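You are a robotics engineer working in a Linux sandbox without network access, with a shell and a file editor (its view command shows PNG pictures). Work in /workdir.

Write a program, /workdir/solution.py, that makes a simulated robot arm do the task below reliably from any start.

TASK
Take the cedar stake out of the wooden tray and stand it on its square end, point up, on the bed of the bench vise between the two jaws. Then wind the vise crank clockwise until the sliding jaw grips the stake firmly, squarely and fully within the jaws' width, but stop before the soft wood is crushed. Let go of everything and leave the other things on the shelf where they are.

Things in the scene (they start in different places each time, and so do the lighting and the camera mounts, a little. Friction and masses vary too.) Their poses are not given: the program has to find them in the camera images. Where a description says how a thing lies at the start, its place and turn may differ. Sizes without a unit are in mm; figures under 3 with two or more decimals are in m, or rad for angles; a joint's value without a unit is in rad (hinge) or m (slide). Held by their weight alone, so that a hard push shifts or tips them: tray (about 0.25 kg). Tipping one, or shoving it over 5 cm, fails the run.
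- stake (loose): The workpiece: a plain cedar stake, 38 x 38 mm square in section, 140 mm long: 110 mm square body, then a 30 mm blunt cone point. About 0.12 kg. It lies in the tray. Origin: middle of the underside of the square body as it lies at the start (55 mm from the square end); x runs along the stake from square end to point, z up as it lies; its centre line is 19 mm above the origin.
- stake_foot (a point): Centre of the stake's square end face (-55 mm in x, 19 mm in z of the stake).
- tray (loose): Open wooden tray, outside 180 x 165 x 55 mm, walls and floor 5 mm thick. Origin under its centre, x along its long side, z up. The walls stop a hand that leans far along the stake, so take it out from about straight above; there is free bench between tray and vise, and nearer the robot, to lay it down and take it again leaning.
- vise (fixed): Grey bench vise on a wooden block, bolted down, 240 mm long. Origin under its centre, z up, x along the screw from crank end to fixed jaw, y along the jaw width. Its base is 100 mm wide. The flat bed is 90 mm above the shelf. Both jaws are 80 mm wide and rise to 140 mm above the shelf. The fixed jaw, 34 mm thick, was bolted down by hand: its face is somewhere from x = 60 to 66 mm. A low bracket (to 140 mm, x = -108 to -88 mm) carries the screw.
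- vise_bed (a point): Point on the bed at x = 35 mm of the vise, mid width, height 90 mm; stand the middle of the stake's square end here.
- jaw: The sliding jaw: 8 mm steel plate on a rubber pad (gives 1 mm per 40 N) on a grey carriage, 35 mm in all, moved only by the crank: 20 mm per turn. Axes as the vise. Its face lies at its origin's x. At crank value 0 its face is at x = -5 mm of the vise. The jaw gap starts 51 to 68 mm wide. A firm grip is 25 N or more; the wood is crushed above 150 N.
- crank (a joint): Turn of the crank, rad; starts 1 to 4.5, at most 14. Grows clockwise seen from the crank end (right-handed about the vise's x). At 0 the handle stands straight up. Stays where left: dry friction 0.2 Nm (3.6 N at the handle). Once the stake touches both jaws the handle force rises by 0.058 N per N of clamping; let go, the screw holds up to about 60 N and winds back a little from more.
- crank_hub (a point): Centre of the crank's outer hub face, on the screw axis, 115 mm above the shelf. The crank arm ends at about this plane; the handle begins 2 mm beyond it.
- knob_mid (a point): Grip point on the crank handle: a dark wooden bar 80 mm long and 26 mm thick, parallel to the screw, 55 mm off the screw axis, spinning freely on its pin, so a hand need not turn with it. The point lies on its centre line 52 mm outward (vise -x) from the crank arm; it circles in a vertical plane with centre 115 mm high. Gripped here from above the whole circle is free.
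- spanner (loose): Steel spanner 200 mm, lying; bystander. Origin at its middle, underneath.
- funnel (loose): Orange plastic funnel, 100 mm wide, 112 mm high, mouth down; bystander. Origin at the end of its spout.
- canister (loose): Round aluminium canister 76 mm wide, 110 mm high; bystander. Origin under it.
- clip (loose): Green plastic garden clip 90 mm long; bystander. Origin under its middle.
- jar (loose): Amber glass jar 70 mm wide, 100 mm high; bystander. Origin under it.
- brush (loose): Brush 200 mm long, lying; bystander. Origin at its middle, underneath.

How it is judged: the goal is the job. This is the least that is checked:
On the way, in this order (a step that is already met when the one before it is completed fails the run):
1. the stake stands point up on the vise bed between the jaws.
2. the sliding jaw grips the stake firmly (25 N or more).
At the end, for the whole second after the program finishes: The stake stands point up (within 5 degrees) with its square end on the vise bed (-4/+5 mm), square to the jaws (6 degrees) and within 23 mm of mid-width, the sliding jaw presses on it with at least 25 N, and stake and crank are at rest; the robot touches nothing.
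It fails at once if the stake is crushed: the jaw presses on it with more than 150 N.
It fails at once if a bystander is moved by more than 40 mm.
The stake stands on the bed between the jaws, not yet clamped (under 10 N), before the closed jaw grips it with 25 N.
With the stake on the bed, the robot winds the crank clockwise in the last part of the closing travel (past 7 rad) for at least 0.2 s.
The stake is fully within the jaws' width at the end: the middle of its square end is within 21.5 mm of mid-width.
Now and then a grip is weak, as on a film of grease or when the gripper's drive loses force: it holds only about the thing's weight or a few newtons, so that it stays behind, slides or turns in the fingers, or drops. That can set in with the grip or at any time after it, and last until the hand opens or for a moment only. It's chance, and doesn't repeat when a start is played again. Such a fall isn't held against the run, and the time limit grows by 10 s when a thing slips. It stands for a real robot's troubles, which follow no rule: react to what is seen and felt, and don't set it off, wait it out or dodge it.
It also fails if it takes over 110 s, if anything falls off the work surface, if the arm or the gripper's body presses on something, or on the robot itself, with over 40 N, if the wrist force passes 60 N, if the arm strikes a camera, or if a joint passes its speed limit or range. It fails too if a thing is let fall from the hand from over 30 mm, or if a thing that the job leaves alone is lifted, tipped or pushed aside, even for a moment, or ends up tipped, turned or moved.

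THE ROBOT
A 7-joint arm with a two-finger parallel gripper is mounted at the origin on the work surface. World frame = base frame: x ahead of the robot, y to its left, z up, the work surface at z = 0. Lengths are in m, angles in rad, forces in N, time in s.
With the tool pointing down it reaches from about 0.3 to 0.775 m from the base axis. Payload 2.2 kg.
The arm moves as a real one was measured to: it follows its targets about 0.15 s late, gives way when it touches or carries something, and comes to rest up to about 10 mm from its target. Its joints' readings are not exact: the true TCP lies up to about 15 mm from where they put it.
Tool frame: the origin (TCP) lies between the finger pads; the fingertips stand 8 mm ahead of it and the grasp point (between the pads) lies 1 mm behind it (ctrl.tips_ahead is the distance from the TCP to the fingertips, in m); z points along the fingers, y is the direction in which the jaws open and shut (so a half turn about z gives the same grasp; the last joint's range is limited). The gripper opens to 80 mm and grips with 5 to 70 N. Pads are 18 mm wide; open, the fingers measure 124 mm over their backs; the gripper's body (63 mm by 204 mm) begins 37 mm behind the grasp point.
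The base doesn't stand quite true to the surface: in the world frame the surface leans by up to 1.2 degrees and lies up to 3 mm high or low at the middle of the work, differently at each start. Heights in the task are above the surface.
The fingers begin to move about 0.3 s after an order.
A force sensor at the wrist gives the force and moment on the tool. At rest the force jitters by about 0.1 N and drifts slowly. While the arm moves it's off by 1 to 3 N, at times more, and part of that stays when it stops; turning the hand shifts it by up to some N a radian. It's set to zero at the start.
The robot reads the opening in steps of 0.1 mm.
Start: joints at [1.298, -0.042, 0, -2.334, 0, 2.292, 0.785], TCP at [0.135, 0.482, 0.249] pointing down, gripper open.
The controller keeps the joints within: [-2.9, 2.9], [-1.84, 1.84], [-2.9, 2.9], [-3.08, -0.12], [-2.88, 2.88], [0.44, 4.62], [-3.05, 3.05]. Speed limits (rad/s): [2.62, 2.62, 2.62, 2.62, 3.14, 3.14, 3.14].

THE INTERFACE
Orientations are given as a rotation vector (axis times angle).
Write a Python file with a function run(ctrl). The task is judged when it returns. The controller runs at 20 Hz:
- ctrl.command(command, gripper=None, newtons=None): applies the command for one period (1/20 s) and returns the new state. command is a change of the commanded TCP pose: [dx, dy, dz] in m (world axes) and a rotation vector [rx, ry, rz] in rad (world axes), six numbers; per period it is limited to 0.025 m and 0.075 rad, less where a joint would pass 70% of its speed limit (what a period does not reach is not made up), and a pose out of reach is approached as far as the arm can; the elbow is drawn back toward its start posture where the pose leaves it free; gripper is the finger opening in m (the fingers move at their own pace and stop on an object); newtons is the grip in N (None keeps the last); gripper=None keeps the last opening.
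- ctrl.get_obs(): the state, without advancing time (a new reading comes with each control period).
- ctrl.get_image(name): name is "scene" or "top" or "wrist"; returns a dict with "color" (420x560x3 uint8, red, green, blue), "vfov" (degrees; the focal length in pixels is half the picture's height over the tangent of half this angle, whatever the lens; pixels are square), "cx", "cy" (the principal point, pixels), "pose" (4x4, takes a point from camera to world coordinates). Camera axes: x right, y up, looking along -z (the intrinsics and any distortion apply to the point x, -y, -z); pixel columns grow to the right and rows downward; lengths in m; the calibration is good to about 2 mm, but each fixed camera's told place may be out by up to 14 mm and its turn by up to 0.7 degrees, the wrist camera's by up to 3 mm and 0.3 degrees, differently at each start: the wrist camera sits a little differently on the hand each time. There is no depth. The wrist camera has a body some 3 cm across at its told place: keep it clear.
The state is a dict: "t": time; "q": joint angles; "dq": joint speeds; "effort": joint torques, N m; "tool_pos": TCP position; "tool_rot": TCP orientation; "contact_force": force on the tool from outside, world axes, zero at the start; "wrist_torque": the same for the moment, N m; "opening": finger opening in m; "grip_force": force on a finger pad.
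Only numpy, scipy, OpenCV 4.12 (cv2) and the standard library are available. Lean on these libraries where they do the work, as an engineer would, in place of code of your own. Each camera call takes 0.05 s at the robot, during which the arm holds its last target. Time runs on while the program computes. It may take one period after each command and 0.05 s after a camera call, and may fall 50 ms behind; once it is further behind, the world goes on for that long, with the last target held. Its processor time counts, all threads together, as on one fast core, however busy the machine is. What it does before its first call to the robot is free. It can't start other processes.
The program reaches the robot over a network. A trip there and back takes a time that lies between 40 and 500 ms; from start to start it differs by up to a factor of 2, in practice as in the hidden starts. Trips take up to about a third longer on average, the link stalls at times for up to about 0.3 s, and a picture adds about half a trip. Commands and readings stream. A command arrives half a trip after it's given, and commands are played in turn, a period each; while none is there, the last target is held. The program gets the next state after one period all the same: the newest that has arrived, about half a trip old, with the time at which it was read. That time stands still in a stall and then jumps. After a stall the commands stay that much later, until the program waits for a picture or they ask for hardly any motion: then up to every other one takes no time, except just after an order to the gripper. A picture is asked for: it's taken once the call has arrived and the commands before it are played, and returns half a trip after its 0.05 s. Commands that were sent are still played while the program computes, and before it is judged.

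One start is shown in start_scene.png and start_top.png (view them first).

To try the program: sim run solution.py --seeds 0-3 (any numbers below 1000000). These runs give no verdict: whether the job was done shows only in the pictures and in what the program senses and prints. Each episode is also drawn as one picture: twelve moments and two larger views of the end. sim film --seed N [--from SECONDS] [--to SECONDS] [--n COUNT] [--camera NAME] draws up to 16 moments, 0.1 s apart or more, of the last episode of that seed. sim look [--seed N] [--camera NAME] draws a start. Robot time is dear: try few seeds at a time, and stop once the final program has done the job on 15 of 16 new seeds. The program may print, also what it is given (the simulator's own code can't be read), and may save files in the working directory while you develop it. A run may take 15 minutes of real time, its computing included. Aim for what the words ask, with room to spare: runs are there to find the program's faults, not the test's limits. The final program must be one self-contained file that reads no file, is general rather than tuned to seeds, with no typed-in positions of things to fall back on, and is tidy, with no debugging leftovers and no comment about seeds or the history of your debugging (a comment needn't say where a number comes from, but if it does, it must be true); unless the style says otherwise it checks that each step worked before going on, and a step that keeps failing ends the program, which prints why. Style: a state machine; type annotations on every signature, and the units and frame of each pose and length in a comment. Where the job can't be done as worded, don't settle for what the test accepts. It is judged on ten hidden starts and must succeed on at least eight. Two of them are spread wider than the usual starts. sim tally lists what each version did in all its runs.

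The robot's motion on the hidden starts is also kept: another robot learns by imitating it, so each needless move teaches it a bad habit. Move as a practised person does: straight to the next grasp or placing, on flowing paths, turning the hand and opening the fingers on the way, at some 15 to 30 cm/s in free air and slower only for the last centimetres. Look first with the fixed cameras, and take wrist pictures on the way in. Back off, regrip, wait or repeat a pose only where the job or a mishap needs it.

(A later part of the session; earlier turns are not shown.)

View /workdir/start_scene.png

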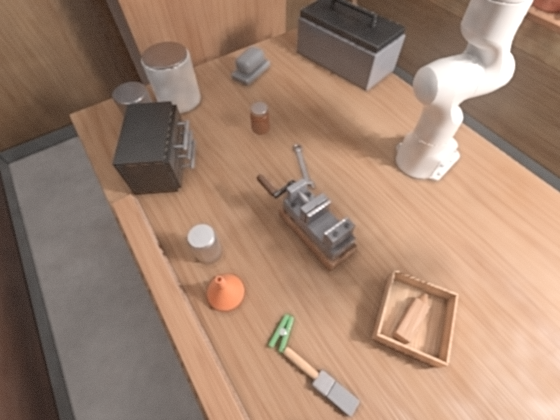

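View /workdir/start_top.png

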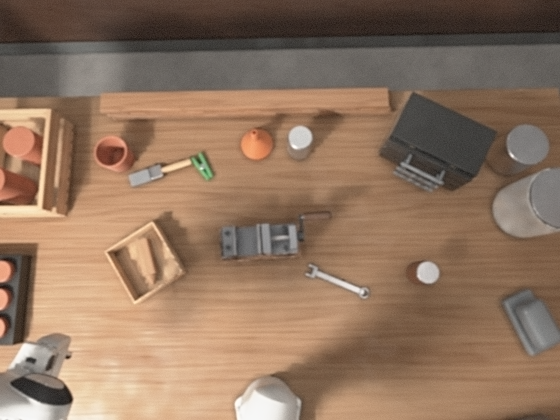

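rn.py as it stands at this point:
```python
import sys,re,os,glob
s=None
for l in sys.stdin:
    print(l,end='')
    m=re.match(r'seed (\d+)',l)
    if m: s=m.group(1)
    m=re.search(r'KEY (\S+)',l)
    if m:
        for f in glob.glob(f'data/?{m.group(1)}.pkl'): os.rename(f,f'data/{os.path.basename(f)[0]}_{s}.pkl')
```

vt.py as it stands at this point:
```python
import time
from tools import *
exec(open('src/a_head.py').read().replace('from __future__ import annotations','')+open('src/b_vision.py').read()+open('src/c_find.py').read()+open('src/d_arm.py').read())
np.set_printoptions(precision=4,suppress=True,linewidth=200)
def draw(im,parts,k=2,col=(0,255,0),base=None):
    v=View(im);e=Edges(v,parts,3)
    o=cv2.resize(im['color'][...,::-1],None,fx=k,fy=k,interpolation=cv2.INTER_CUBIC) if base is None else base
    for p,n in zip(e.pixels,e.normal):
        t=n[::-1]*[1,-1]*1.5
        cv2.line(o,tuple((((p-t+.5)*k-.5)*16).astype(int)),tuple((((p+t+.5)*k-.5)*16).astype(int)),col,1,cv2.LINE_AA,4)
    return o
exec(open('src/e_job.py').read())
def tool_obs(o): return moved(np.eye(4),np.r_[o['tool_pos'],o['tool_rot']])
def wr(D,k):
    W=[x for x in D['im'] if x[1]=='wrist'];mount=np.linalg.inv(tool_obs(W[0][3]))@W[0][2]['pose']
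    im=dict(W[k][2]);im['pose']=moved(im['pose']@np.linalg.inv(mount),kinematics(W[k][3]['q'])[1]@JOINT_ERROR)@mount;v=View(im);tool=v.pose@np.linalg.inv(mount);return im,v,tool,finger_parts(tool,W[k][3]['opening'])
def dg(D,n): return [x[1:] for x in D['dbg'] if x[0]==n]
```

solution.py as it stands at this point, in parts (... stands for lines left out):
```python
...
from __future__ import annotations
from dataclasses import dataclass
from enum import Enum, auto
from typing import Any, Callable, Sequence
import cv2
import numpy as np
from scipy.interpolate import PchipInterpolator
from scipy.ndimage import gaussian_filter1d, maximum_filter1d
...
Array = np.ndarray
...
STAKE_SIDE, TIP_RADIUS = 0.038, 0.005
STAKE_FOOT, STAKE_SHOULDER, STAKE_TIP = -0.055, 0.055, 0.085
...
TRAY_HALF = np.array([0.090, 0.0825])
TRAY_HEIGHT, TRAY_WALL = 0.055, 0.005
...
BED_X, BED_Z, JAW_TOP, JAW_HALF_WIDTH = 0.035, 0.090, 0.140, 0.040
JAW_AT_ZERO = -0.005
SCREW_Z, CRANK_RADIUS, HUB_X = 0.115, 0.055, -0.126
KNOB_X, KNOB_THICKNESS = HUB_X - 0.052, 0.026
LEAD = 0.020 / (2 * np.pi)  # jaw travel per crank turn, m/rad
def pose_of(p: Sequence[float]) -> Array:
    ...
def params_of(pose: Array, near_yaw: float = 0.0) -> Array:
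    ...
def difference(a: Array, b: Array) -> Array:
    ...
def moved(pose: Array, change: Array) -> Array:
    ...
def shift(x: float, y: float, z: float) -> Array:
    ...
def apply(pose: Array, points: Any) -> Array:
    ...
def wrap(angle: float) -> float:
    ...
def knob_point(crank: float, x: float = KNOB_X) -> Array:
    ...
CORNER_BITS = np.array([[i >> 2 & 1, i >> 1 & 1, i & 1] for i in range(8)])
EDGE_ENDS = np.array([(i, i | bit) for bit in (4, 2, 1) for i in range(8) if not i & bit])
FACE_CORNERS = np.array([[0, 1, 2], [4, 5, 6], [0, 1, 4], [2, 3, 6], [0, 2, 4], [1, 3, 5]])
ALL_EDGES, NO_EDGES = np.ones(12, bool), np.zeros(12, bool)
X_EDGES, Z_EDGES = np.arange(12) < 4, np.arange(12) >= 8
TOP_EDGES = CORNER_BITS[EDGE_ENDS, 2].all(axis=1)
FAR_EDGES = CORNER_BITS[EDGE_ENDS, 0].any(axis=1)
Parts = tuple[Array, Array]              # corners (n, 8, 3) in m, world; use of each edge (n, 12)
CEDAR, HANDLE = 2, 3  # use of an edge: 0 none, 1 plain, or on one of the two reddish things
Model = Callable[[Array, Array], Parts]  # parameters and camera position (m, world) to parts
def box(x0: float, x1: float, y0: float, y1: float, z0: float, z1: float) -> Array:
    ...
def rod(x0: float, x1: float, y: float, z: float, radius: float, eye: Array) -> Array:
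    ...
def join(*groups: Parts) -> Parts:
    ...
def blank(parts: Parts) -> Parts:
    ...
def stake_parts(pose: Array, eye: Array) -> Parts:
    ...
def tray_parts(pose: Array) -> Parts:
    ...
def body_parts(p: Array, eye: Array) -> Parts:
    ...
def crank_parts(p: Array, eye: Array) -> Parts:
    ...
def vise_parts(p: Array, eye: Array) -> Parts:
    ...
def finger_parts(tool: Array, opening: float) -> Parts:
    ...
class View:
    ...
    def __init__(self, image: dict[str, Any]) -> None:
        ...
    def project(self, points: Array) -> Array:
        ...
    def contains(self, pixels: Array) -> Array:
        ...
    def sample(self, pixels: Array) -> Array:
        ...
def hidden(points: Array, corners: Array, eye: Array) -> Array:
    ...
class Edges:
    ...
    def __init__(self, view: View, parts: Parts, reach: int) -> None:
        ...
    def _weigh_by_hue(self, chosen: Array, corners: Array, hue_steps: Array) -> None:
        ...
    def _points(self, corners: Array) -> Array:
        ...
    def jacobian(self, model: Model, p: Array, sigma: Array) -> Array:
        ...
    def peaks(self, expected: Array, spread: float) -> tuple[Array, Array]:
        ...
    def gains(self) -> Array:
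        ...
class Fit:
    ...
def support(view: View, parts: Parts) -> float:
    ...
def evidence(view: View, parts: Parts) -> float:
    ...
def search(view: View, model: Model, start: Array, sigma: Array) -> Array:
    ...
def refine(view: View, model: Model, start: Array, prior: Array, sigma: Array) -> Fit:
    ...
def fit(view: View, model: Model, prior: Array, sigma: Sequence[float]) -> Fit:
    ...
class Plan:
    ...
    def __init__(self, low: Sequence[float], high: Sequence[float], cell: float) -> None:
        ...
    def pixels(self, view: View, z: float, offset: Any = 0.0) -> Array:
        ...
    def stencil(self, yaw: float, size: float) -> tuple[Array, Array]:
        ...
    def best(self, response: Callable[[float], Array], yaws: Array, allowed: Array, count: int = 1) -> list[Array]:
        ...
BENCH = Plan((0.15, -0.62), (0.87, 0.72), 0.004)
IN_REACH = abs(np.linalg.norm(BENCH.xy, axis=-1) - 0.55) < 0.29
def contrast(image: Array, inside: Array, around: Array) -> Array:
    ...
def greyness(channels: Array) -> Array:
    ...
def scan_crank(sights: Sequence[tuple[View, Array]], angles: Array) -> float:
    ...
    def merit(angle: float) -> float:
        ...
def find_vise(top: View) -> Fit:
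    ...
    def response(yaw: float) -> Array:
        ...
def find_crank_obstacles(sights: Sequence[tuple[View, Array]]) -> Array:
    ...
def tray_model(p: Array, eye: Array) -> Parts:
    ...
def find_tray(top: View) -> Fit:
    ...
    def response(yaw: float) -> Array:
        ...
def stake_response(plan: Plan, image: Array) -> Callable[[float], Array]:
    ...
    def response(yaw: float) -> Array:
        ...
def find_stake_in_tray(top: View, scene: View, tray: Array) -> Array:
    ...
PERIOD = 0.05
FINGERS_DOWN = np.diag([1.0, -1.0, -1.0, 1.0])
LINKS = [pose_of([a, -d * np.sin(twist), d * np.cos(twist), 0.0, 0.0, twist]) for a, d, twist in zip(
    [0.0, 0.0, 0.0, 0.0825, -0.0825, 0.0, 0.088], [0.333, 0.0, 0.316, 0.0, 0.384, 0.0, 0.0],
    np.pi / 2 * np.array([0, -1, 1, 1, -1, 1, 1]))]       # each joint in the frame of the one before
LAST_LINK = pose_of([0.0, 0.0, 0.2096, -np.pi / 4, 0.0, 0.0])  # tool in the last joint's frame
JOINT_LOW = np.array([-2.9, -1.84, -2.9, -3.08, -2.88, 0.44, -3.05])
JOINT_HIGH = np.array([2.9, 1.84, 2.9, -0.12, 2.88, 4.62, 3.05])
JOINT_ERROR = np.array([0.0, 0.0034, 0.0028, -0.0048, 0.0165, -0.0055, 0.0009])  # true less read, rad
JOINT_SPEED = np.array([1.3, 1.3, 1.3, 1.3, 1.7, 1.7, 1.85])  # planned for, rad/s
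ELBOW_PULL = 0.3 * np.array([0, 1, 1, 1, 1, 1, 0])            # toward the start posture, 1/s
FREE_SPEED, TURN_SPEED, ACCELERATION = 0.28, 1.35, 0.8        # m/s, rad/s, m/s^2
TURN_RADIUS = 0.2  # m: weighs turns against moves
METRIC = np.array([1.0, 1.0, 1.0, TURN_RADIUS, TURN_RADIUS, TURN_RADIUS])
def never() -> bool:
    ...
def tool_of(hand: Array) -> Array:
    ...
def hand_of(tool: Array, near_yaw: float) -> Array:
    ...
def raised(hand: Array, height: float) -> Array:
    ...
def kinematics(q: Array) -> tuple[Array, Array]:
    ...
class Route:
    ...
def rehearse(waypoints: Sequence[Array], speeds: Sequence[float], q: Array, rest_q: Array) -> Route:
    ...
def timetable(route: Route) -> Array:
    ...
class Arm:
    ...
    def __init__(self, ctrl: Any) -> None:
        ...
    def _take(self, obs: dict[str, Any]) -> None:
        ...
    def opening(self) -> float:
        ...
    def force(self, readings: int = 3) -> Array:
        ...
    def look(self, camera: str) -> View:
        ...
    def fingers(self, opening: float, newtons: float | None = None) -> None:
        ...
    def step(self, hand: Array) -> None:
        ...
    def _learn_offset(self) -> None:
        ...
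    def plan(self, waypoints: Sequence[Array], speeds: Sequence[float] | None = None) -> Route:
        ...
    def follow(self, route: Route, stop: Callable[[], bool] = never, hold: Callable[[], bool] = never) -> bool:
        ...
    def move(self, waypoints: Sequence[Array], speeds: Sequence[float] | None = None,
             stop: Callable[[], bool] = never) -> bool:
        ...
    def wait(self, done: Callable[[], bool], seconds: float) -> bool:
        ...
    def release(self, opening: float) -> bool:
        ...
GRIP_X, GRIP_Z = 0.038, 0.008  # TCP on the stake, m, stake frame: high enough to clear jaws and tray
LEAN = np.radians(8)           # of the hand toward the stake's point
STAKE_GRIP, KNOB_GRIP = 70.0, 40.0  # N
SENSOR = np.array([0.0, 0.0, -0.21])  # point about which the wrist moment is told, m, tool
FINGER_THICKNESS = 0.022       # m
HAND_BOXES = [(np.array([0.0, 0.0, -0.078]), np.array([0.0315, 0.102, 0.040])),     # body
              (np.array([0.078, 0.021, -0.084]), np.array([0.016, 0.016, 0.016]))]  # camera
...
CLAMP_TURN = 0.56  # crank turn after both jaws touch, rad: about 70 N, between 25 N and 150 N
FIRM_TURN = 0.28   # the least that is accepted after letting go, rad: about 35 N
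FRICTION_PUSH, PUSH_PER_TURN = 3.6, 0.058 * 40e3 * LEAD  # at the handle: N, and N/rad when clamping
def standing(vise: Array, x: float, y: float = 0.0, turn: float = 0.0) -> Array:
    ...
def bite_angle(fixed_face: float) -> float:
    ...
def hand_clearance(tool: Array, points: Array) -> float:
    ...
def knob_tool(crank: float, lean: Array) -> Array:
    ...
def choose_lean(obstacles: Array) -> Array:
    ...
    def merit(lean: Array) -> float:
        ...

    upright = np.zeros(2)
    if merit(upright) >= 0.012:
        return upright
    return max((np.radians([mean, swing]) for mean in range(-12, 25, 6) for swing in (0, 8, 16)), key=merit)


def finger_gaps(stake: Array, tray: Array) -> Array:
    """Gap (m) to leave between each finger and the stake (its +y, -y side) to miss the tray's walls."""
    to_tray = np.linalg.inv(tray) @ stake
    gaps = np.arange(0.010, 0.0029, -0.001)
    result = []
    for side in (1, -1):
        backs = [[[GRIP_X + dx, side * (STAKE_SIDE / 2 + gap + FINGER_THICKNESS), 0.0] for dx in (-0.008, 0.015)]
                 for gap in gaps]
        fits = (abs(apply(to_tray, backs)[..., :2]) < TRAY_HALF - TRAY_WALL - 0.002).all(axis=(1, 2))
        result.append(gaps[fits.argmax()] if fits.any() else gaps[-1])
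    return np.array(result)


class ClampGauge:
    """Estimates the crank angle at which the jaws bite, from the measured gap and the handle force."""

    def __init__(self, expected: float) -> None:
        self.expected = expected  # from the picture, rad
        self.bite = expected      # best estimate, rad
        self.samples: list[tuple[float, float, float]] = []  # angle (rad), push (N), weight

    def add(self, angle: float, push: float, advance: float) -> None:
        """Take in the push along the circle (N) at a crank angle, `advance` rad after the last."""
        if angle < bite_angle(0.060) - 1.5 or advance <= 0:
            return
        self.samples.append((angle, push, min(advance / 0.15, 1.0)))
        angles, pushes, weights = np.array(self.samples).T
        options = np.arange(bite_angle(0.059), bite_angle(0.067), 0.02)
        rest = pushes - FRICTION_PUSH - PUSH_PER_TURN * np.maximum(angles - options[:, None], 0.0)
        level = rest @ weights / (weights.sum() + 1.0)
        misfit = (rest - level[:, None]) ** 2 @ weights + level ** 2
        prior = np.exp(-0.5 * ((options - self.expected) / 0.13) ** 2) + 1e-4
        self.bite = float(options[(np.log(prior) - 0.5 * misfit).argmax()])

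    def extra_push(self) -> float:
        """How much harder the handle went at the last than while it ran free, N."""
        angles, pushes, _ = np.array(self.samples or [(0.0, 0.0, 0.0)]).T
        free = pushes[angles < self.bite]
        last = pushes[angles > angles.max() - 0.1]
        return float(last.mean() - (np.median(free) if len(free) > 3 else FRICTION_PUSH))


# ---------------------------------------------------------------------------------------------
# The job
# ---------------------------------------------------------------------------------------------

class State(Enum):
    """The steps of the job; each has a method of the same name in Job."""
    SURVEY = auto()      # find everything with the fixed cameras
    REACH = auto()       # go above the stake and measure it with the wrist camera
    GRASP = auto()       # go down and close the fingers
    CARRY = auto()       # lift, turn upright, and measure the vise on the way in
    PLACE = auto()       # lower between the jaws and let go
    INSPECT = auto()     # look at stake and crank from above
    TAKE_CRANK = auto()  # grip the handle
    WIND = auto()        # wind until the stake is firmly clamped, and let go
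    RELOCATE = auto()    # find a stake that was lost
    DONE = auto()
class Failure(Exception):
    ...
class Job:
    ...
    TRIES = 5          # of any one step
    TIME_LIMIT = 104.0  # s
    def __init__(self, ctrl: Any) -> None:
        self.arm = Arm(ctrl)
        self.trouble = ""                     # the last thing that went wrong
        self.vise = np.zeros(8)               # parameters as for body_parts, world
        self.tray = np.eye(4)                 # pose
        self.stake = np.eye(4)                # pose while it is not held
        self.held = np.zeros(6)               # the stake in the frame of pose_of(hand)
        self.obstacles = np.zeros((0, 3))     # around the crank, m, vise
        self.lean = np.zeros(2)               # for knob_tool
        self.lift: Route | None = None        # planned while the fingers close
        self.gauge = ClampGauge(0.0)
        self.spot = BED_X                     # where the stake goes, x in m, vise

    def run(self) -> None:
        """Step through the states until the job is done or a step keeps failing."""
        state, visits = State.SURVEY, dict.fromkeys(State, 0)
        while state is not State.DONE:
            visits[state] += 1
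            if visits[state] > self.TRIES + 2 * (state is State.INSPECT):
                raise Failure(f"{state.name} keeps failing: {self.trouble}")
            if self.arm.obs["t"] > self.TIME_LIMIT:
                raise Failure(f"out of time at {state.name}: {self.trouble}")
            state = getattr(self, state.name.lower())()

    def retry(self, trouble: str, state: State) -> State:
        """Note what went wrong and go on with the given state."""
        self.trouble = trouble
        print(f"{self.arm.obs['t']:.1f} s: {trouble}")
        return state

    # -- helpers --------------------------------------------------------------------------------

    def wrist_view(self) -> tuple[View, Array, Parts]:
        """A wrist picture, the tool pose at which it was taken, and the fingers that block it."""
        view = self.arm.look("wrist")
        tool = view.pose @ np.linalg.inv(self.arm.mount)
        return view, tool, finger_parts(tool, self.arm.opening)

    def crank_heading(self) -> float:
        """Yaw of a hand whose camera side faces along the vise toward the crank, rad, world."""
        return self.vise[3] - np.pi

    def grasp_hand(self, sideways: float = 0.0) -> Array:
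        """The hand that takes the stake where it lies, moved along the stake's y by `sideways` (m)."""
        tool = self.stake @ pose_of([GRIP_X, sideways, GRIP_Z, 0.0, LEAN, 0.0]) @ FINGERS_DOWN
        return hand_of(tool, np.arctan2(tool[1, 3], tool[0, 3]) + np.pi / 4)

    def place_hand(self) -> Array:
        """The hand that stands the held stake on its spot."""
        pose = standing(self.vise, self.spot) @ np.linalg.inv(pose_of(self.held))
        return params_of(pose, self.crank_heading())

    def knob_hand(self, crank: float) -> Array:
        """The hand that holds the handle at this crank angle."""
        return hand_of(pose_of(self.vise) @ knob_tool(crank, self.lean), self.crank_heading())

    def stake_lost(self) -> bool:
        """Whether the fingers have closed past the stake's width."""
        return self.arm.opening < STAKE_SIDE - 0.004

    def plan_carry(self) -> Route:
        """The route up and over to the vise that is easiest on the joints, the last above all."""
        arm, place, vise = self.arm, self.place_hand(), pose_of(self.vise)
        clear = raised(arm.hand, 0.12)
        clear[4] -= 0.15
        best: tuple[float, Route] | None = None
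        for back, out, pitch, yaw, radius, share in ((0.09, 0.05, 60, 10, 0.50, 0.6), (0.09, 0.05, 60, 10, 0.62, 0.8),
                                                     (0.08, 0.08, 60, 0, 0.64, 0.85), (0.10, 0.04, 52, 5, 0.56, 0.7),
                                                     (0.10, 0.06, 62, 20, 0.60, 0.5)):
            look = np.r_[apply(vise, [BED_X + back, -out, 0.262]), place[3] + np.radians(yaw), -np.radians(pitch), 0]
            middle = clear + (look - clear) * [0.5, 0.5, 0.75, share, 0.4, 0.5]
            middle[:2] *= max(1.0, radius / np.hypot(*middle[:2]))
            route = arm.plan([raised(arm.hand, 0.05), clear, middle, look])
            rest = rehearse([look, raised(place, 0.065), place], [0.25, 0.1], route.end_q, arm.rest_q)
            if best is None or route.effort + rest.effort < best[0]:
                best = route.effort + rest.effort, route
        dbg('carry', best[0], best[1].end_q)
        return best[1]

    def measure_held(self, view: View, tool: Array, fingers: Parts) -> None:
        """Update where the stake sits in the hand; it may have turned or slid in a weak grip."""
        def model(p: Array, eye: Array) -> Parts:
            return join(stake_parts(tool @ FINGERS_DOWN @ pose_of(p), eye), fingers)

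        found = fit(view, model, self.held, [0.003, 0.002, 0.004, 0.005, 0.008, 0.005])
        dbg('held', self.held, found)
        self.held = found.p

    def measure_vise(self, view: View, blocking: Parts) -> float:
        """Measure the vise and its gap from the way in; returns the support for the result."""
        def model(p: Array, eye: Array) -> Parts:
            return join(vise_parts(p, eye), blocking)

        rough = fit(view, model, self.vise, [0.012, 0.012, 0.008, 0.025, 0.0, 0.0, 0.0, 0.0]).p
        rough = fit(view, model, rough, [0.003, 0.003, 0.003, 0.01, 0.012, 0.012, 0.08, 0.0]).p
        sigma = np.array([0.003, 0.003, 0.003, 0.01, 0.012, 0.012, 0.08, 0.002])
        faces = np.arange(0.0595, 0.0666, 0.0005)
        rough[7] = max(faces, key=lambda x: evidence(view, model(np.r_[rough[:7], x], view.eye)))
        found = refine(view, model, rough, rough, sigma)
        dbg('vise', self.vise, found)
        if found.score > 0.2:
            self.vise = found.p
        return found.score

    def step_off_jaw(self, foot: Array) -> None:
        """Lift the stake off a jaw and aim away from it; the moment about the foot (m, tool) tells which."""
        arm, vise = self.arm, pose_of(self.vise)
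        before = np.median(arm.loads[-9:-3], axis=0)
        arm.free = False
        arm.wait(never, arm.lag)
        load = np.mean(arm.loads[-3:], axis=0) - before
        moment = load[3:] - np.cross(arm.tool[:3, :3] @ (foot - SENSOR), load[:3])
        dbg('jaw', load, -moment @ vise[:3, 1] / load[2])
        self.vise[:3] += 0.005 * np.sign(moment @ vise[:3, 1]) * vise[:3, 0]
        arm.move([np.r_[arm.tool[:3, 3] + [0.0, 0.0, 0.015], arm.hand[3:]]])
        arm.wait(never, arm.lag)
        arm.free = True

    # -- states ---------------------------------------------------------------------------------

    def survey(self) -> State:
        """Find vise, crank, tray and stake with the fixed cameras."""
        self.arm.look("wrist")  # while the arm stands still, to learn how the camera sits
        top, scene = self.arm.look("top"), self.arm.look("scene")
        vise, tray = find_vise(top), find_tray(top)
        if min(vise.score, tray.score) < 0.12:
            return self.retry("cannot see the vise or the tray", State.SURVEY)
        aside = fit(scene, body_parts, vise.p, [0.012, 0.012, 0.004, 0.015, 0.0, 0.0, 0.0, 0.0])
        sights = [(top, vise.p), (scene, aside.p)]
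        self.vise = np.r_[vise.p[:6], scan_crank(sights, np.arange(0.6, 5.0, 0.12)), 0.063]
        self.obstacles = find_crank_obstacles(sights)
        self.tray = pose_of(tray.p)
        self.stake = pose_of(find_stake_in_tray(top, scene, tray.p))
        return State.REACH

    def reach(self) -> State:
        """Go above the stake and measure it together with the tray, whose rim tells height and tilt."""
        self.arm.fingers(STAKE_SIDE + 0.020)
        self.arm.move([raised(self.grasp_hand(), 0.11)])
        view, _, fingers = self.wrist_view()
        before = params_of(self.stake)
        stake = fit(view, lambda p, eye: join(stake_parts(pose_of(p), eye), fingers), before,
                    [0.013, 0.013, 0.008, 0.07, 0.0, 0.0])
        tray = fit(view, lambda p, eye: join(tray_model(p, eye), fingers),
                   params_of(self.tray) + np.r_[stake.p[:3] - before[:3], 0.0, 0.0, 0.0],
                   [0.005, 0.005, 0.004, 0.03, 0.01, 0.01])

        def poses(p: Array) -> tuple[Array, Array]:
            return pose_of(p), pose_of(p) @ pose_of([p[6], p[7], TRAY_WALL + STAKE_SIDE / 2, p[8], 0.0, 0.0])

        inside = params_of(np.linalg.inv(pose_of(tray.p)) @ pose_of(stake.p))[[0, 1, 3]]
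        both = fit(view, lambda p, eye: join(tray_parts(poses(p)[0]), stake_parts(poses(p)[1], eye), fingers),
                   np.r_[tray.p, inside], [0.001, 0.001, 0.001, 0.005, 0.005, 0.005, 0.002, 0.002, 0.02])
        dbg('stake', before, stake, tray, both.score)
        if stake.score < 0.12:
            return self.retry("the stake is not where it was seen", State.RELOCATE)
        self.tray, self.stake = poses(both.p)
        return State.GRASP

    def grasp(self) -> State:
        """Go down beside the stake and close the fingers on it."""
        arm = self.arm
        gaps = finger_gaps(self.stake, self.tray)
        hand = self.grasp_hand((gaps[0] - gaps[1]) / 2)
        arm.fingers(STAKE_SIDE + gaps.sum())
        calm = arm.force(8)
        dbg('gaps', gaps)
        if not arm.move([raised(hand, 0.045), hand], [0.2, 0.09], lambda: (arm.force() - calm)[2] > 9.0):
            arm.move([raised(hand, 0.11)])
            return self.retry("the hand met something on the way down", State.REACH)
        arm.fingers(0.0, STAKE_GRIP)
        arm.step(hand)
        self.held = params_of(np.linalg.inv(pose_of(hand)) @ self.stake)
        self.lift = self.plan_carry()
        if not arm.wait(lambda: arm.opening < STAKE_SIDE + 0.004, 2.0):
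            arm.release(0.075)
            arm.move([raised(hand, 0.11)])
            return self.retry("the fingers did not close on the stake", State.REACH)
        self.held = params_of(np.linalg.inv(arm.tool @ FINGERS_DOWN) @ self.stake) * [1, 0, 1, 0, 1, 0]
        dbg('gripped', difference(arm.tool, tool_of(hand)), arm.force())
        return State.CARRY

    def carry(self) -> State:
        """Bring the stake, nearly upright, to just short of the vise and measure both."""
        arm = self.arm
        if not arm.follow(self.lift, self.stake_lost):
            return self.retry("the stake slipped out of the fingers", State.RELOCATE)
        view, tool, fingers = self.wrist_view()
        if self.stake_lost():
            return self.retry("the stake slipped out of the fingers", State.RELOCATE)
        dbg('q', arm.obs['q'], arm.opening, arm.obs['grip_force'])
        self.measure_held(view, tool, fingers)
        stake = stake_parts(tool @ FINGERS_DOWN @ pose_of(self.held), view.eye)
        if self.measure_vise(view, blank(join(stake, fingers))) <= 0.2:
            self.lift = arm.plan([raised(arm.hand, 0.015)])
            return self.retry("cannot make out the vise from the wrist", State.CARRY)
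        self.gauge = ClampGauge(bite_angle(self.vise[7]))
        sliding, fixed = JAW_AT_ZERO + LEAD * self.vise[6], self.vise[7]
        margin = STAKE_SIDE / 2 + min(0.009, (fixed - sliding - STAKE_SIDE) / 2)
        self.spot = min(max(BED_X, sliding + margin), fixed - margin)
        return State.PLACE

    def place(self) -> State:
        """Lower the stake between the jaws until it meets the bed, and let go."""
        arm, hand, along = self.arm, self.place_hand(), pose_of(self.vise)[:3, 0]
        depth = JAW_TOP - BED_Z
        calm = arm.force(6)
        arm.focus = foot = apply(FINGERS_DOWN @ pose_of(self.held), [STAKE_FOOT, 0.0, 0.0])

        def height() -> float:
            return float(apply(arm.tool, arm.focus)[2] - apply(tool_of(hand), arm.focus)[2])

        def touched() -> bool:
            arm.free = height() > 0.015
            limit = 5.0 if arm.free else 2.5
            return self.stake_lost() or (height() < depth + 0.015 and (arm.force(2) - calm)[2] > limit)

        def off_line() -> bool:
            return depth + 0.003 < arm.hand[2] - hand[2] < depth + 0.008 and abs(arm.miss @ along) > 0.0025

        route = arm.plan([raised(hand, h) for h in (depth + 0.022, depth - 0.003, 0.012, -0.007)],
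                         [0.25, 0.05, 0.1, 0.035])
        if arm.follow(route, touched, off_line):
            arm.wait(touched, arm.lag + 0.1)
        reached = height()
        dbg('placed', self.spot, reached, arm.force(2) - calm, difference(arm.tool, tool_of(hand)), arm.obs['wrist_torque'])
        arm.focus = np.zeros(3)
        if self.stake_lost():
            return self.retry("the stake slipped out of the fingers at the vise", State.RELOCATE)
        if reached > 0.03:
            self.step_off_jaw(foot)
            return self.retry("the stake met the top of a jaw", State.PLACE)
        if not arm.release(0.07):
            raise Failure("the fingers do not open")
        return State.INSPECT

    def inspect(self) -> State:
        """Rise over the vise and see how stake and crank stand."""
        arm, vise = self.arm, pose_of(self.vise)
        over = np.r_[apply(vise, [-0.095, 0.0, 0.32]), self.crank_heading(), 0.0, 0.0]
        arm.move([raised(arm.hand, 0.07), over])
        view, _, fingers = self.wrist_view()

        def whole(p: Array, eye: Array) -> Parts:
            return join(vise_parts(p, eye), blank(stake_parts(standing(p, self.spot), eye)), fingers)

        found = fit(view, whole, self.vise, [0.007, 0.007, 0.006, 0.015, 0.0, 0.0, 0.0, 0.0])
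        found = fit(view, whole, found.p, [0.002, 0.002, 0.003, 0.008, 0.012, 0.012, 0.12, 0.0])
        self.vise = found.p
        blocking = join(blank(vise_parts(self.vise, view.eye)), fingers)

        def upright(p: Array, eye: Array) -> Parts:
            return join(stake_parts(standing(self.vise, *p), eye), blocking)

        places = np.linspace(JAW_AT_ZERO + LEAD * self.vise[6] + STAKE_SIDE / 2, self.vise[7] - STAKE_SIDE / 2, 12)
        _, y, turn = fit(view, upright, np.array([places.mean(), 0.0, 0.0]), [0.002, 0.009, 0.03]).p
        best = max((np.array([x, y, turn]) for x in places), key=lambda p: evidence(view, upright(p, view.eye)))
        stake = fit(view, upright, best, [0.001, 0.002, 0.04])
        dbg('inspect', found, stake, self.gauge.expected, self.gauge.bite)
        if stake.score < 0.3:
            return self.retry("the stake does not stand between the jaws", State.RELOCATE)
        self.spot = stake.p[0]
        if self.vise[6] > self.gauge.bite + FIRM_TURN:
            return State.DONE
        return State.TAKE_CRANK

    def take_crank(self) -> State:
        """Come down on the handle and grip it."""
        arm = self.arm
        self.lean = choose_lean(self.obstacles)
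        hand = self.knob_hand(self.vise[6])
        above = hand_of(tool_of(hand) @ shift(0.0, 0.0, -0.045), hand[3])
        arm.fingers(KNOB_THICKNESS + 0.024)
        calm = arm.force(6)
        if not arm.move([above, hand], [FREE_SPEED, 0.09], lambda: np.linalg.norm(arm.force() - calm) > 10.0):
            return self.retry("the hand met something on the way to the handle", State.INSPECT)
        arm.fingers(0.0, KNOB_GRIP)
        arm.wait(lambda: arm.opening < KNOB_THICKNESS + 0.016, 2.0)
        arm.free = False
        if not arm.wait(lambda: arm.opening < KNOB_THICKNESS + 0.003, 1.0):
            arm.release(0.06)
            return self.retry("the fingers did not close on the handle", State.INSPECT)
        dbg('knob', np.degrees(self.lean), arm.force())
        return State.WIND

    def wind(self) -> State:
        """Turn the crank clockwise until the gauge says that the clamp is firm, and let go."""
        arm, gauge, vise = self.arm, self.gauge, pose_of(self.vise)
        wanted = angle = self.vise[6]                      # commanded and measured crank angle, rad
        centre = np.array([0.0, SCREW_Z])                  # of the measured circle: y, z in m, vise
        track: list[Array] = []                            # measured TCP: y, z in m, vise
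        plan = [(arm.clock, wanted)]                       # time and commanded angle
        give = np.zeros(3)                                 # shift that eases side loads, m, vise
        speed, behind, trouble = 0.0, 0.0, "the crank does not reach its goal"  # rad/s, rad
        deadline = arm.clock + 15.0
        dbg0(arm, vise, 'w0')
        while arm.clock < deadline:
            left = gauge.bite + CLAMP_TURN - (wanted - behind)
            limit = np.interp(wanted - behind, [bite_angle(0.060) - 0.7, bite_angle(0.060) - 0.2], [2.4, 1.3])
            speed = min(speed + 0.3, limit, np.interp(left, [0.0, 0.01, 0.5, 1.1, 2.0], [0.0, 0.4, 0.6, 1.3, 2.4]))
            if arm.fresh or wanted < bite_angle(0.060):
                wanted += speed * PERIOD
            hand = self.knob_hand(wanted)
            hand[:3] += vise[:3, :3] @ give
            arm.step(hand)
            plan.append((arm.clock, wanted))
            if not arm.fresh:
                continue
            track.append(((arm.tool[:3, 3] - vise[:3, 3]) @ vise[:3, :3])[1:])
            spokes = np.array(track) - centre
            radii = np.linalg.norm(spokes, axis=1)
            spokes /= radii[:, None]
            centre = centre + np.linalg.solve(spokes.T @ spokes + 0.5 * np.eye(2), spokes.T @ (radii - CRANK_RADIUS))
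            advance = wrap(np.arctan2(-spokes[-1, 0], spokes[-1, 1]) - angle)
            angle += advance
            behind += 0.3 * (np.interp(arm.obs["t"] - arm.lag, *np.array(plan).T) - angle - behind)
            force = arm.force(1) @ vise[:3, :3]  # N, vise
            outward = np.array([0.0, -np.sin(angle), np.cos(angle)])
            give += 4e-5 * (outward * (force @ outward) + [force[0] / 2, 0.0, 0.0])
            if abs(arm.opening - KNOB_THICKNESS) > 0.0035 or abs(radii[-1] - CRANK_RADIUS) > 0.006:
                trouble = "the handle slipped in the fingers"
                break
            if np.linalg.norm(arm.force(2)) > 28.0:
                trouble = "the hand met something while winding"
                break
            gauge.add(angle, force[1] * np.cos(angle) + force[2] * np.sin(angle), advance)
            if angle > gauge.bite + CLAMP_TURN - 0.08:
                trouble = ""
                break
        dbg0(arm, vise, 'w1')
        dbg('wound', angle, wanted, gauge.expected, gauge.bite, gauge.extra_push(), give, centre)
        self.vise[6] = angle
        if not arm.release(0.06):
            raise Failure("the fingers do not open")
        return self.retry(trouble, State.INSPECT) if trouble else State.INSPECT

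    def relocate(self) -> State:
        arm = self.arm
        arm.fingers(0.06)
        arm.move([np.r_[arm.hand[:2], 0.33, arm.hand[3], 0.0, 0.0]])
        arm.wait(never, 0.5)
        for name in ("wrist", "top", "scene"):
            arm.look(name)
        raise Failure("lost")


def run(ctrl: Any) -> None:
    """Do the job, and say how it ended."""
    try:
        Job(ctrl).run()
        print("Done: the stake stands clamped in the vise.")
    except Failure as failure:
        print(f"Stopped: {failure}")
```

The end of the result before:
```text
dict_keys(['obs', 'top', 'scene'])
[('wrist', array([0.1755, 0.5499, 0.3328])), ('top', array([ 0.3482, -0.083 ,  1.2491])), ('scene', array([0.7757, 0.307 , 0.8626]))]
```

```bash
cd /workdir && python3 - <<'E'
def sub(fn,a,b,n=1):
    s=open(fn).read();assert s.count(a)>=1,(fn,a);open(fn,'w').write(s.replace(a,b) if n==0 else s.replace(a,b,n))
def between(fn,a,b,new):
    s=open(fn).read();i=s.index(a);j=s.index(b,i);open(fn,'w').write(s[:i]+new+s[j:])
F='src/e_job.py'
between(F,'def finger_gaps','class ClampGauge','''def finger_gaps(stake: Array, tray: Array) -> Array:
    """Gap (m) to leave between each finger and the stake (its +y, -y side) to miss the tray's walls."""
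    to_tray = np.linalg.inv(tray) @ stake
    gaps = np.arange(0.010, 0.0029, -0.001)
    result = []
    for side in (1, -1):
        backs = apply(to_tray, [[[GRIP_X + dx, side * (STAKE_SIDE / 2 + gap + FINGER_THICKNESS), 0.0]
                                 for dx in (-0.008, 0.015)] for gap in gaps])
        beyond = (abs(backs[..., :2]) - TRAY_HALF).max(axis=-1)
        fits = ((beyond < -TRAY_WALL - 0.002) | (beyond > 0.002) | (backs[..., 2] > TRAY_HEIGHT)).all(axis=1)
        result.append(gaps[fits.argmax()] if fits.any() else gaps[-1])
    return np.array(result)


''')
between(F,'    def extra_push','# ------','''    def felt(self) -> bool:
        """Whether the push has risen since the bite by a fair part of what clamping needs."""
        angles, pushes, _ = np.array(self.samples or [(0.0, 0.0, 0.0)]).T
        start = max(self.bite, angles.min() + 0.1)
        rise = pushes[angles > angles.max() - 0.1].mean() - np.median(pushes[angles < start])
        dbg('felt', rise, angles.max() - start)
        return bool(rise > 0.3 * PUSH_PER_TURN * (angles.max() - start) - 0.5)


''')
sub(F,'''    RELOCATE = auto()    # find a stake that was lost
''','''    SEEK = auto()        # find a lost stake with the fixed cameras
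    RETRIEVE = auto()    # see from above how a lost stake lies
''')
between(F,'        self.vise = np.zeros(8)','    def run(self)','''        self.home = self.arm.hand             # out of the fixed cameras' way
        self.first_views: list[View] = []     # from the top and scene cameras, at the start
        self.vise = np.zeros(8)               # parameters as for body_parts, world
        self.tray = np.eye(4)                 # pose
        self.stake = np.eye(4)                # pose while it is not held
        self.astray = False                   # whether it has slipped, and may lie anyhow
        self.guesses: list[Array] = []        # where a lost stake may be, each a pose (6)
        self.lost_at = np.zeros(3)            # TCP when it was lost, m, world
        self.held = np.zeros(6)               # the stake in the frame of pose_of(hand), a pose (6)
        self.lift: Route | None = None        # planned while the fingers close
        self.spot = BED_X                     # where the stake goes, x in m, vise
        self.obstacles = np.zeros((0, 3))     # around the crank, m, vise
        self.lean = np.zeros(2)               # for knob_tool
        self.firm: float | None = None        # crank angle of a firm clamp, once that was felt, rad

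''')
between(F,'    def wrist_view','    def crank_heading','''    def wrist_view(self) -> tuple[View, Parts]:
        """A wrist picture and the fingers that block it."""
        view = self.arm.look("wrist")
        return view, finger_parts(self.arm.sighted, self.arm.opening)

''')
between(F,'    def grasp_hand','    def place_hand','''    def grasp_hand(self, sideways: float = 0.0) -> Array:
        """The hand that takes the stake as it lies, moved along the stake's y by `sideways` (m).

        If the point is raised, the hand follows only part of that tilt and so stays above things.
        """
        lean = LEAN + 0.4 * max(-params_of(self.stake)[4], 0.0)
        return params_of(self.stake @ pose_of([GRIP_X, sideways, GRIP_Z, 0.0, lean, 0.0]), self.arm.hand[3])

    def go_above(self, hand: Array, over: float = 0.0) -> None:
        """Move to a hand, at least `over` high (m) on the way, turning the way that is less work in all."""
        arm, routes = self.arm, []
        for turns in (-1, 0, 1):
            goal = hand + [0.0, 0.0, 0.0, 2 * np.pi * turns, 0.0, 0.0]
            if abs(goal[3] - np.arctan2(goal[1], goal[0]) - np.pi / 4) < np.pi + 0.6:
                middle = (arm.hand + goal) / 2
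                route = arm.plan([raised(middle, over - middle[2]), goal] if over > middle[2] else [goal])
                routes.append((route.effort + 0.6 * abs(goal[3] - self.crank_heading()) / TURN_SPEED, route))
        arm.follow(min(routes, key=lambda r: r[0])[1])

''')
sub(F,'''        return self.vise[3] - np.pi
''','''        bearing = np.arctan2(self.vise[1], self.vise[0]) + np.pi / 4
        return bearing + wrap(self.vise[3] - np.pi - bearing)
''')
between(F,'    def plan_carry','    def plan_carry','''    def lose(self, trouble: str) -> State:
        """Note where the stake was lost; over the tray it is first looked for where it lay."""
        self.astray, self.lost_at = True, self.arm.tool[:3, 3]
        nearby = np.linalg.norm(self.lost_at[:2] - self.stake[:2, 3]) < 0.08
        self.guesses = [params_of(self.stake)] * bool(nearby)
        self.arm.free = True
        self.arm.fingers(STAKE_SIDE + 0.020)
        return self.retry(trouble, State.RETRIEVE if nearby else State.SEEK)

''')
between(F,'    def measure_held','    def measure_vise','''    def plan_overview(self) -> Route:
        """The route up and over the vise; near the base it swings outward, to keep the elbow up."""
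        arm, routes = self.arm, []
        for roll in np.radians([0, 15, 22, 30, 36]):
            over = np.r_[apply(pose_of(self.vise), [-0.095, -0.17 * roll, 0.32 - 0.05 * roll]),
                         self.crank_heading(), 0.0, -roll]
            routes.append(arm.plan([raised(arm.hand, 0.07), over]))
            if abs(routes[-1].end_q[2]) < 1.1:
                break
        return min(routes, key=lambda route: route.effort + 2 * abs(route.end_q[2]))

    def measure_held(self, view: View, fingers: Parts) -> None:
        """Update where the stake sits in the hand; it may have turned or slid in a weak grip."""
        def model(p: Array, eye: Array) -> Parts:
            return join(stake_parts(self.arm.sighted @ FINGERS_DOWN @ pose_of(p), eye), fingers)

        found = fit(view, model, self.held, [0.003, 0.0008, 0.004, 0.002, 0.008, 0.002])
        dbg('held', self.held, found)
        self.held = found.p

''')
between(F,'    def survey','    def grasp(self','''    def survey(self) -> State:
        """Find vise, crank, tray and stake with the fixed cameras."""
        self.arm.look("wrist")  # while the arm stands still, to learn how the camera sits
        top, scene = self.first_views = [self.arm.look("top"), self.arm.look("scene")]
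        vise, tray = find_vise(top), find_tray(top)
        if min(vise.score, tray.score) < 0.12:
            return self.retry("cannot see the vise or the tray", State.SURVEY)
        aside = fit(scene, body_parts, vise.p, [0.012, 0.012, 0.004, 0.015, 0.0, 0.0, 0.0, 0.0])
        sights = [(top, vise.p), (scene, aside.p)]
        self.vise = np.r_[vise.p[:6], scan_crank(sights, np.arange(0.6, 5.0, 0.12)), 0.063]
        self.obstacles = find_crank_obstacles(sights)
        self.tray = pose_of(tray.p)
        self.stake = pose_of(find_stake_in_tray(top, scene, tray.p))
        return State.REACH

    def reach(self) -> State:
        """Go above the stake and measure it with the wrist camera."""
        self.arm.fingers(STAKE_SIDE + 0.020)
        self.go_above(raised(self.grasp_hand(), 0.11))
        view, fingers = self.wrist_view()
        if not self.arm.mount_error.any():
            self.arm.calibrate(view)
        before = params_of(self.stake)
        sigma = [0.006, 0.006, 0.005, 0.04, 0.04, 0.04] if self.astray else [0.013, 0.013, 0.008, 0.07, 0.0, 0.0]
        stake = fit(view, lambda p, eye: join(stake_parts(pose_of(p), eye), fingers), before, sigma)
        dbg('stake', before, stake)
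        if stake.score < 0.12:
            return self.lose("the stake is not where it was seen")
        self.stake = pose_of(stake.p)
        if not self.astray:
            self.measure_tray(view, fingers, stake.p[:3] - before[:3])
        return State.GRASP

''')
sub(F,'''    def measure_held''','''    def measure_tray(self, view: View, fingers: Parts, drift: Array) -> None:
        """Fit the tray, off by about `drift` (m, world), and the stake on its floor: that tells height and tilt."""
        def poses(p: Array) -> tuple[Array, Array]:
            return pose_of(p), pose_of(p) @ pose_of([p[6], p[7], TRAY_WALL + STAKE_SIDE / 2, p[8], 0.0, 0.0])

        tray = fit(view, lambda p, eye: join(tray_model(p, eye), fingers),
                   params_of(self.tray) + np.r_[drift, 0.0, 0.0, 0.0], [0.005, 0.005, 0.004, 0.03, 0.01, 0.01])
        inside = params_of(np.linalg.inv(pose_of(tray.p)) @ self.stake)[[0, 1, 3]]
        both = fit(view, lambda p, eye: join(tray_parts(poses(p)[0]), stake_parts(poses(p)[1], eye), fingers),
                   np.r_[tray.p, inside], [0.001, 0.001, 0.001, 0.005, 0.005, 0.005, 0.002, 0.002, 0.02])
        self.tray, self.stake = poses(both.p)

    def measure_held''')
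between(F,'    def carry(self','        sliding, fixed =','''    def carry(self) -> State:
        """Bring the stake, nearly upright, to just short of the vise and measure both."""
        arm, start = self.arm, self.arm.hand

        def weak() -> bool:
            low = np.linalg.norm(arm.hand[:3] - start[:3]) < 0.1
            return low and STAKE_SIDE - 0.002 < arm.opening < STAKE_SIDE and arm.obs["grip_force"] < STAKE_GRIP / 4

        if not arm.follow(self.lift, lambda: self.stake_lost() or weak()):
            if not self.stake_lost():
                arm.move([start], [0.1], self.stake_lost)
                arm.release(STAKE_SIDE + 0.020)
            return self.lose("the grip on the stake failed")
        view, fingers = self.wrist_view()
        if self.stake_lost():
            return self.lose("the stake slipped out of the fingers")
        dbg('q', arm.obs['q'], arm.opening, arm.obs['grip_force'])
        self.measure_held(view, fingers)
        stake = stake_parts(arm.sighted @ FINGERS_DOWN @ pose_of(self.held), view.eye)
        if self.measure_vise(view, blank(join(stake, fingers))) <= 0.2:
            self.lift = arm.plan([raised(arm.hand, 0.015)])
            return self.retry("cannot make out the vise from the wrist", State.CARRY)
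''')
sub(F,'''            return self.retry("the stake slipped out of the fingers at the vise", State.RELOCATE)''','''            arm.release(0.07)
            return self.retry("the stake slipped out of the fingers at the vise", State.INSPECT)''')
between(F,'        arm, vise = self.arm, pose_of(self.vise)\n        over =','        def whole','''        self.arm.follow(self.plan_overview())
        view, fingers = self.wrist_view()
        clamped = JAW_AT_ZERO + LEAD * self.vise[6] + STAKE_SIDE / 2
        self.spot = min(max(self.spot, clamped), self.vise[7] - STAKE_SIDE / 2)

''')
between(F,'        places = np.linspace','    def take_crank','''        stake = fit(view, upright, np.array([self.spot, 0.0, 0.0]), [0.004, 0.009, 0.03])
        face = apply(standing(self.vise, *stake.p), box(0.015, 0.035, -0.010, 0.010, -0.019, -0.019))
        wood = 1 - greyness(view.sample(view.project(face)[None])).mean()
        dbg('inspect', found, stake, wood, self.firm)
        if stake.score < 0.2 or wood < 0.7 or abs(stake.p[1]) > 0.020:
            return self.lose("the stake does not stand between the jaws")
        return State.DONE if self.firm is not None and self.vise[6] > self.firm else State.TAKE_CRANK

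''')
sub(F,"arm, gauge, vise = self.arm, self.gauge, pose_of(self.vise)","arm, gauge, vise = self.arm, ClampGauge(bite_angle(self.vise[7])), pose_of(self.vise)")
sub(F,'''                trouble = ""
''','''                trouble = "" if gauge.felt() else "the jaws close on nothing"
''')
sub(F,"gauge.bite, gauge.extra_push(), give","gauge.bite, give")
sub(F,'''        self.vise[6] = angle
''','''        self.vise[6], self.firm = angle, None if trouble else gauge.bite + FIRM_TURN
''')
between(F,'    def relocate','def run(ctrl','''    def seek(self) -> State:
        """Clear the fixed cameras' view and look for the stake: in the tray, or as a change."""
        arm = self.arm
        arm.move([raised(arm.hand, max(0.30 - arm.hand[2], 0.02)), self.home])
        views = [arm.look("top"), arm.look("scene")]
        guesses = find_changes(self.first_views, views, self.lost_at, self.tray)
        guesses.append(find_stake_in_tray(*views, params_of(self.tray)))
        self.guesses = guesses
        dbg('seek', *guesses)
        return State.RETRIEVE

    def retrieve(self) -> State:
        """Look down on the next likely place and work out how the stake lies there."""
        guess = self.guesses.pop(0)
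        self.go_above(np.r_[apply(pose_of(guess), [0.0, 0.0, 0.0])[:2], 0.22, guess[3], 0.0, 0.0], 0.28 * (self.arm.hand[2] > 0.22))
        view, fingers = self.wrist_view()
        dbg('retrieve', guess)
        raise Failure("lost")


''')
E
cat >> src/z_dev.py <<'E'
_cmd = _Rec.command
def _c(s, d, gripper=None, newtons=None):
    n = len(s.D['log']); m = s.__dict__
    if gripper == 0.0:
        m.setdefault('grips', []).append(n)
        if not m.get('M'):
            import zlib; m['M'] = MISHAP[zlib.crc32(s.D['im'][0][2]['pose'].tobytes()) % len(MISHAP)]; print('MISHAP', m['M'])
    if m.get('M'):
        k, t, what, dur = m['M']
        if k < len(m['grips']):
            dt = n - m['grips'][k] - round(t * 20)
            if dt == 0: gripper, newtons = (0.05, None) if what == 'drop' else (0.0, what)
            if dur and dt == round(dur * 20): gripper, newtons = 0.0, (70 if k == 0 else 40)
    return _cmd(s, d, gripper, newtons)
_Rec.command = _c
E
cat > go.sh <<'E'
#!/bin/bash
cd /workdir; cat src/[a-e]_*.py | grep -v '^ *dbg0\?(' > solution.py; cat src/[a-e]_*.py src/z_dev.py > dev.py; echo "MISHAP=${2:-[(9,0,0,0)]}" >> dev.py; sim run dev.py --seeds $1 | python3 rn.py | grep -v 'KEY\|(9, 0'
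E
cat >> vt.py <<'E'
def wr(D,k):
    W=[x for x in D['im'] if x[1]=='wrist'];mount=np.linalg.inv(tool_obs(W[0][3]))@W[0][2]['pose']
    P=dg(D,'pads');e=P[0][0][0] if P else np.zeros(3)
    im=dict(W[k][2]);tool=moved(im['pose']@np.linalg.inv(mount),kinematics(W[k][3]['q'])[1]@JOINT_ERROR);im['pose']=tool@shift(*e)@mount;v=View(im);return im,v,tool,finger_parts(tool,W[k][3]['opening'])
def dbg(*a):pass
E
./go.sh 8-11
```

```text
seed 8: ran (25.72 s, 0.72 s of it while the program computed)
  peaks (forces smoothed over 0.04 s; joint_speed as a share of its limit): {'wrist_N': 12.93, 'joint_speed': 0.51}
  printed:
    3.7 pads [0.0006 0.0007 0.0001] s=0.38
    3.7 stake [0.4777 0.3193 0.024  0.1047 0.     0.    ] [0.4814 0.33   0.0249 0.1025 0.     0.    ] s=0.25
    3.7 gaps [0.01 0.01]
    5.1 carry 4.551 [ 1.1139  0.361  -0.784  -2.0581 -0.8078  1.8879  3.0143]
    5.7 gripped [ 0.0022  0.0016  0.0001  0.0037  0.0044 -0.0006] [-0.3137  0.8851  0.4422]
    8.7 q [ 1.0914  0.3799 -0.7633 -2.0255 -0.7951  1.8784  3.0158] 0.0376 69.6787
    8.7 held [-0.0387 -0.     -0.0138 -0.     -0.1437 -0.    ] [-0.0392  0.0001 -0.0139  0.0005 -0.1457  0.0004] s=0.21
    8.7 vise [ 0.4776 -0.0726  0.      1.6785  0.      0.      1.44    0.063 ] [ 0.4788 -0.0669  0.0004  1.6838  0.0158 -0.0074  1.6814  0.0617] s=0.35
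    11.3 placed 0.0337 0.0022 [0.339  0.6765 2.6058] [ 0.0001 -0.0014  0.002  -0.0197 -0.0093  0.0022] [ 1.2339  0.1204 -0.0894]
    14.5 inspect [ 0.4781 -0.0651  0.0024  1.6807  0.0069 -0.002   1.691   0.0617] s=0.33 [0.0347 0.0023 0.0065] s=0.39 1.0 None
    17.1 knob [0. 0.] [ 0.3264  1.6759 -0.5105]
    21.7 felt 4.0791 0.4893
    21.7 wound 9.3574 9.7852 9.0165 8.8681 [ 0.0036 -0.0004 -0.0011] [-0.0017  0.1108]
    24.3 inspect [ 0.4765 -0.0644  0.0009  1.6766  0.0005  0.0072  9.3634  0.0617] s=0.39 [ 0.0444  0.0011 -0.0055] s=0.76 1.0 9.1481
    Done: the stake stands clamped in the vise.
seed 9: ran (26.32 s, 0.73 s of it while the program computed)
  peaks (forces smoothed over 0.04 s; joint_speed as a share of its limit): {'wrist_N': 11.83, 'joint_speed': 0.6}
  printed:
    3.7 pads [ 0.0004 -0.0016  0.    ] s=0.37
    3.7 stake [ 0.5288  0.3148  0.024  -0.1047  0.      0.    ] [ 0.5229  0.3095  0.0232 -0.1876  0.      0.    ] s=0.25
    3.7 gaps [0.01 0.01]
    5.1 carry 3.8452 [ 1.0521  0.2408 -0.6177 -2.1674 -1.1067  2.0089  3.0441]
    5.8 gripped [ 0.0002  0.0011  0.0006  0.0075  0.0027 -0.0047] [-0.536  -0.8575  0.0078]
    8.1 q [ 1.1628  0.237  -0.7404 -2.1868 -1.0944  2.066   3.0304] 0.0376 69.7447
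    8.1 held [-0.0364 -0.     -0.0139  0.     -0.1437 -0.    ] [-0.036  -0.     -0.0089  0.0003 -0.1461  0.0003] s=0.27
    8.1 vise [ 0.5058 -0.0395  0.      1.6787  0.      0.      1.08    0.063 ] [ 0.4948 -0.0466  0.0045  1.6772  0.009   0.0107  0.9975  0.0643] s=0.37
    11.0 placed 0.035 -0.0022 [-0.1809  0.1992  2.8105] [ 0.     -0.     -0.0023 -0.0193 -0.0077 -0.0007] [ 1.1934  0.0953 -0.0899]
    13.9 inspect [ 0.494  -0.0478  0.0017  1.6768  0.0014  0.0072  1.0265  0.0643] s=0.36 [ 0.0389 -0.0002 -0.0179] s=0.39 0.9998 None
    16.3 knob [0. 0.] [-1.9693  0.6434 -0.0322]
    22.4 felt 3.3881 0.4918
    22.4 wound 10.4 10.7741 9.8354 9.9081 [-0.0001  0.0019 -0.0042] [-0.0015  0.1098]
    24.9 inspect [ 0.4932 -0.0491  0.0014  1.6748  0.0038  0.0116 10.4556  0.0643] s=0.33 [ 0.0479 -0.0009 -0.0133] s=0.66 0.9989 10.1881
    Done: the stake stands clamped in the vise.
seed 10: ran (28.35 s, 0.72 s of it while the program computed)
  peaks (forces smoothed over 0.04 s; joint_speed as a share of its limit): {'wrist_N': 15.6, 'joint_speed': 0.62}
  printed:
    4.1 pads [ 0.0007  0.0015 -0.0001] s=0.36
    4.1 stake [ 0.5405  0.2978  0.024  -2.618   0.      0.    ] [ 0.5409  0.2894  0.029  -2.6791  0.      0.    ] s=0.50
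    4.1 gaps [0.01 0.01]
    5.5 carry 7.9514 [ 1.1807  0.7821 -1.0858 -1.8109 -0.3977  2.0145  2.7129]
    6.4 gripped [ 0.0005  0.0005 -0.0008  0.0027  0.0001  0.0014] [ 0.6155 -0.4718 -0.4679]
    11.9 q [ 0.9419  0.5684 -0.7618 -1.7942 -0.6755  1.9236  2.8724] 0.0376 69.9505
    11.9 held [-0.0359  0.     -0.0124 -0.     -0.1432  0.    ] [-0.0358 -0.0009 -0.0117 -0.0004 -0.1445  0.    ] s=0.23
    11.9 vise [ 0.5518 -0.0962  0.      1.4304  0.      0.      4.56    0.063 ] [ 0.5573 -0.1048  0.0013  1.4261  0.0061  0.0049  4.4366  0.0645] s=0.37
    14.7 placed 0.0368 0.0032 [-0.5038 -0.0491  2.7229] [-0.0014 -0.0008  0.0031 -0.018  -0.0008 -0.0051] [ 0.9893 -0.0724 -0.176 ]
    17.5 inspect [ 0.5562 -0.101   0.0013  1.4256 -0.0074  0.0101  4.4135  0.0645] s=0.35 [ 0.0262  0.     -0.0212] s=0.50 1.0 None
    20.1 knob [0. 0.] [ 0.3301 -0.5907 -0.399 ]
    24.4 felt 3.3183 0.4922
    24.4 wound 10.3003 10.5889 9.911 9.8081 [0.0021 0.0036 0.002 ] [-0.0015  0.113 ]
    26.9 inspect [ 0.5565 -0.1018  0.0014  1.4255 -0.0062  0.0106 10.3204  0.0645] s=0.35 [ 0.0473 -0.0023  0.0061] s=0.45 1.0 10.0881
    Done: the stake stands clamped in the vise.
seed 11: ran (17.77 s, 0.75 s of it while the program computed)
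  peaks (forces smoothed over 0.04 s; joint_speed as a share of its limit): {'wrist_N': 38.53, 'joint_speed': 0.57}
  printed:
    3.7 pads [ 0.0015 -0.0009  0.0002] s=0.33
    3.7 stake [ 0.4896  0.3455  0.024  -3.0369  0.      0.    ] [ 0.5167  0.3552  0.0115 -3.0788  0.      0.    ] s=0.32
    3.7 gaps [0.01 0.01]
    5.8 s: the hand met something on the way down
    6.4 stake [ 0.5166  0.3552  0.0124 -3.0795  0.0043  0.005 ] [ 0.517   0.3583  0.0184 -3.06    0.0043  0.005 ] s=0.24
    6.4 gaps [0.01 0.01]
    8.3 s: the hand met something on the way down
    8.9 stake [ 0.518   0.358   0.0161 -3.0532  0.0137 -0.0117] [ 0.5282  0.3641  0.0079 -3.0272  0.0137 -0.0117] s=0.24
    8.9 gaps [0.01 0.01]
    10.9 s: the hand met something on the way down
    11.4 stake [ 0.5273  0.3648  0.0124 -3.0267  0.0142  0.0118] [ 0.5342  0.3744  0.0197 -2.9723  0.0142  0.0118] s=0.29
    11.4 gaps [0.01 0.01]
    13.5 s: the hand met something on the way down
    14.1 stake [ 0.5343  0.3744  0.0196 -2.9723  0.008   0.0035] [ 0.5435  0.3829  0.0199 -2.9239  0.008   0.0035] s=0.28
    14.1 gaps [0.01 0.01]
    16.2 s: the hand met something on the way down
    Stopped: REACH keeps failing: the hand met something on the way down
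seed 8 drawn, picture: /workdir/pics/film_58_8.png
seed 9 drawn, picture: /workdir/pics/film_58_9.png
seed 10 drawn, picture: /workdir/pics/film_58_10.png
seed 11 drawn, picture: /workdir/pics/film_58_11.png
4 run
```

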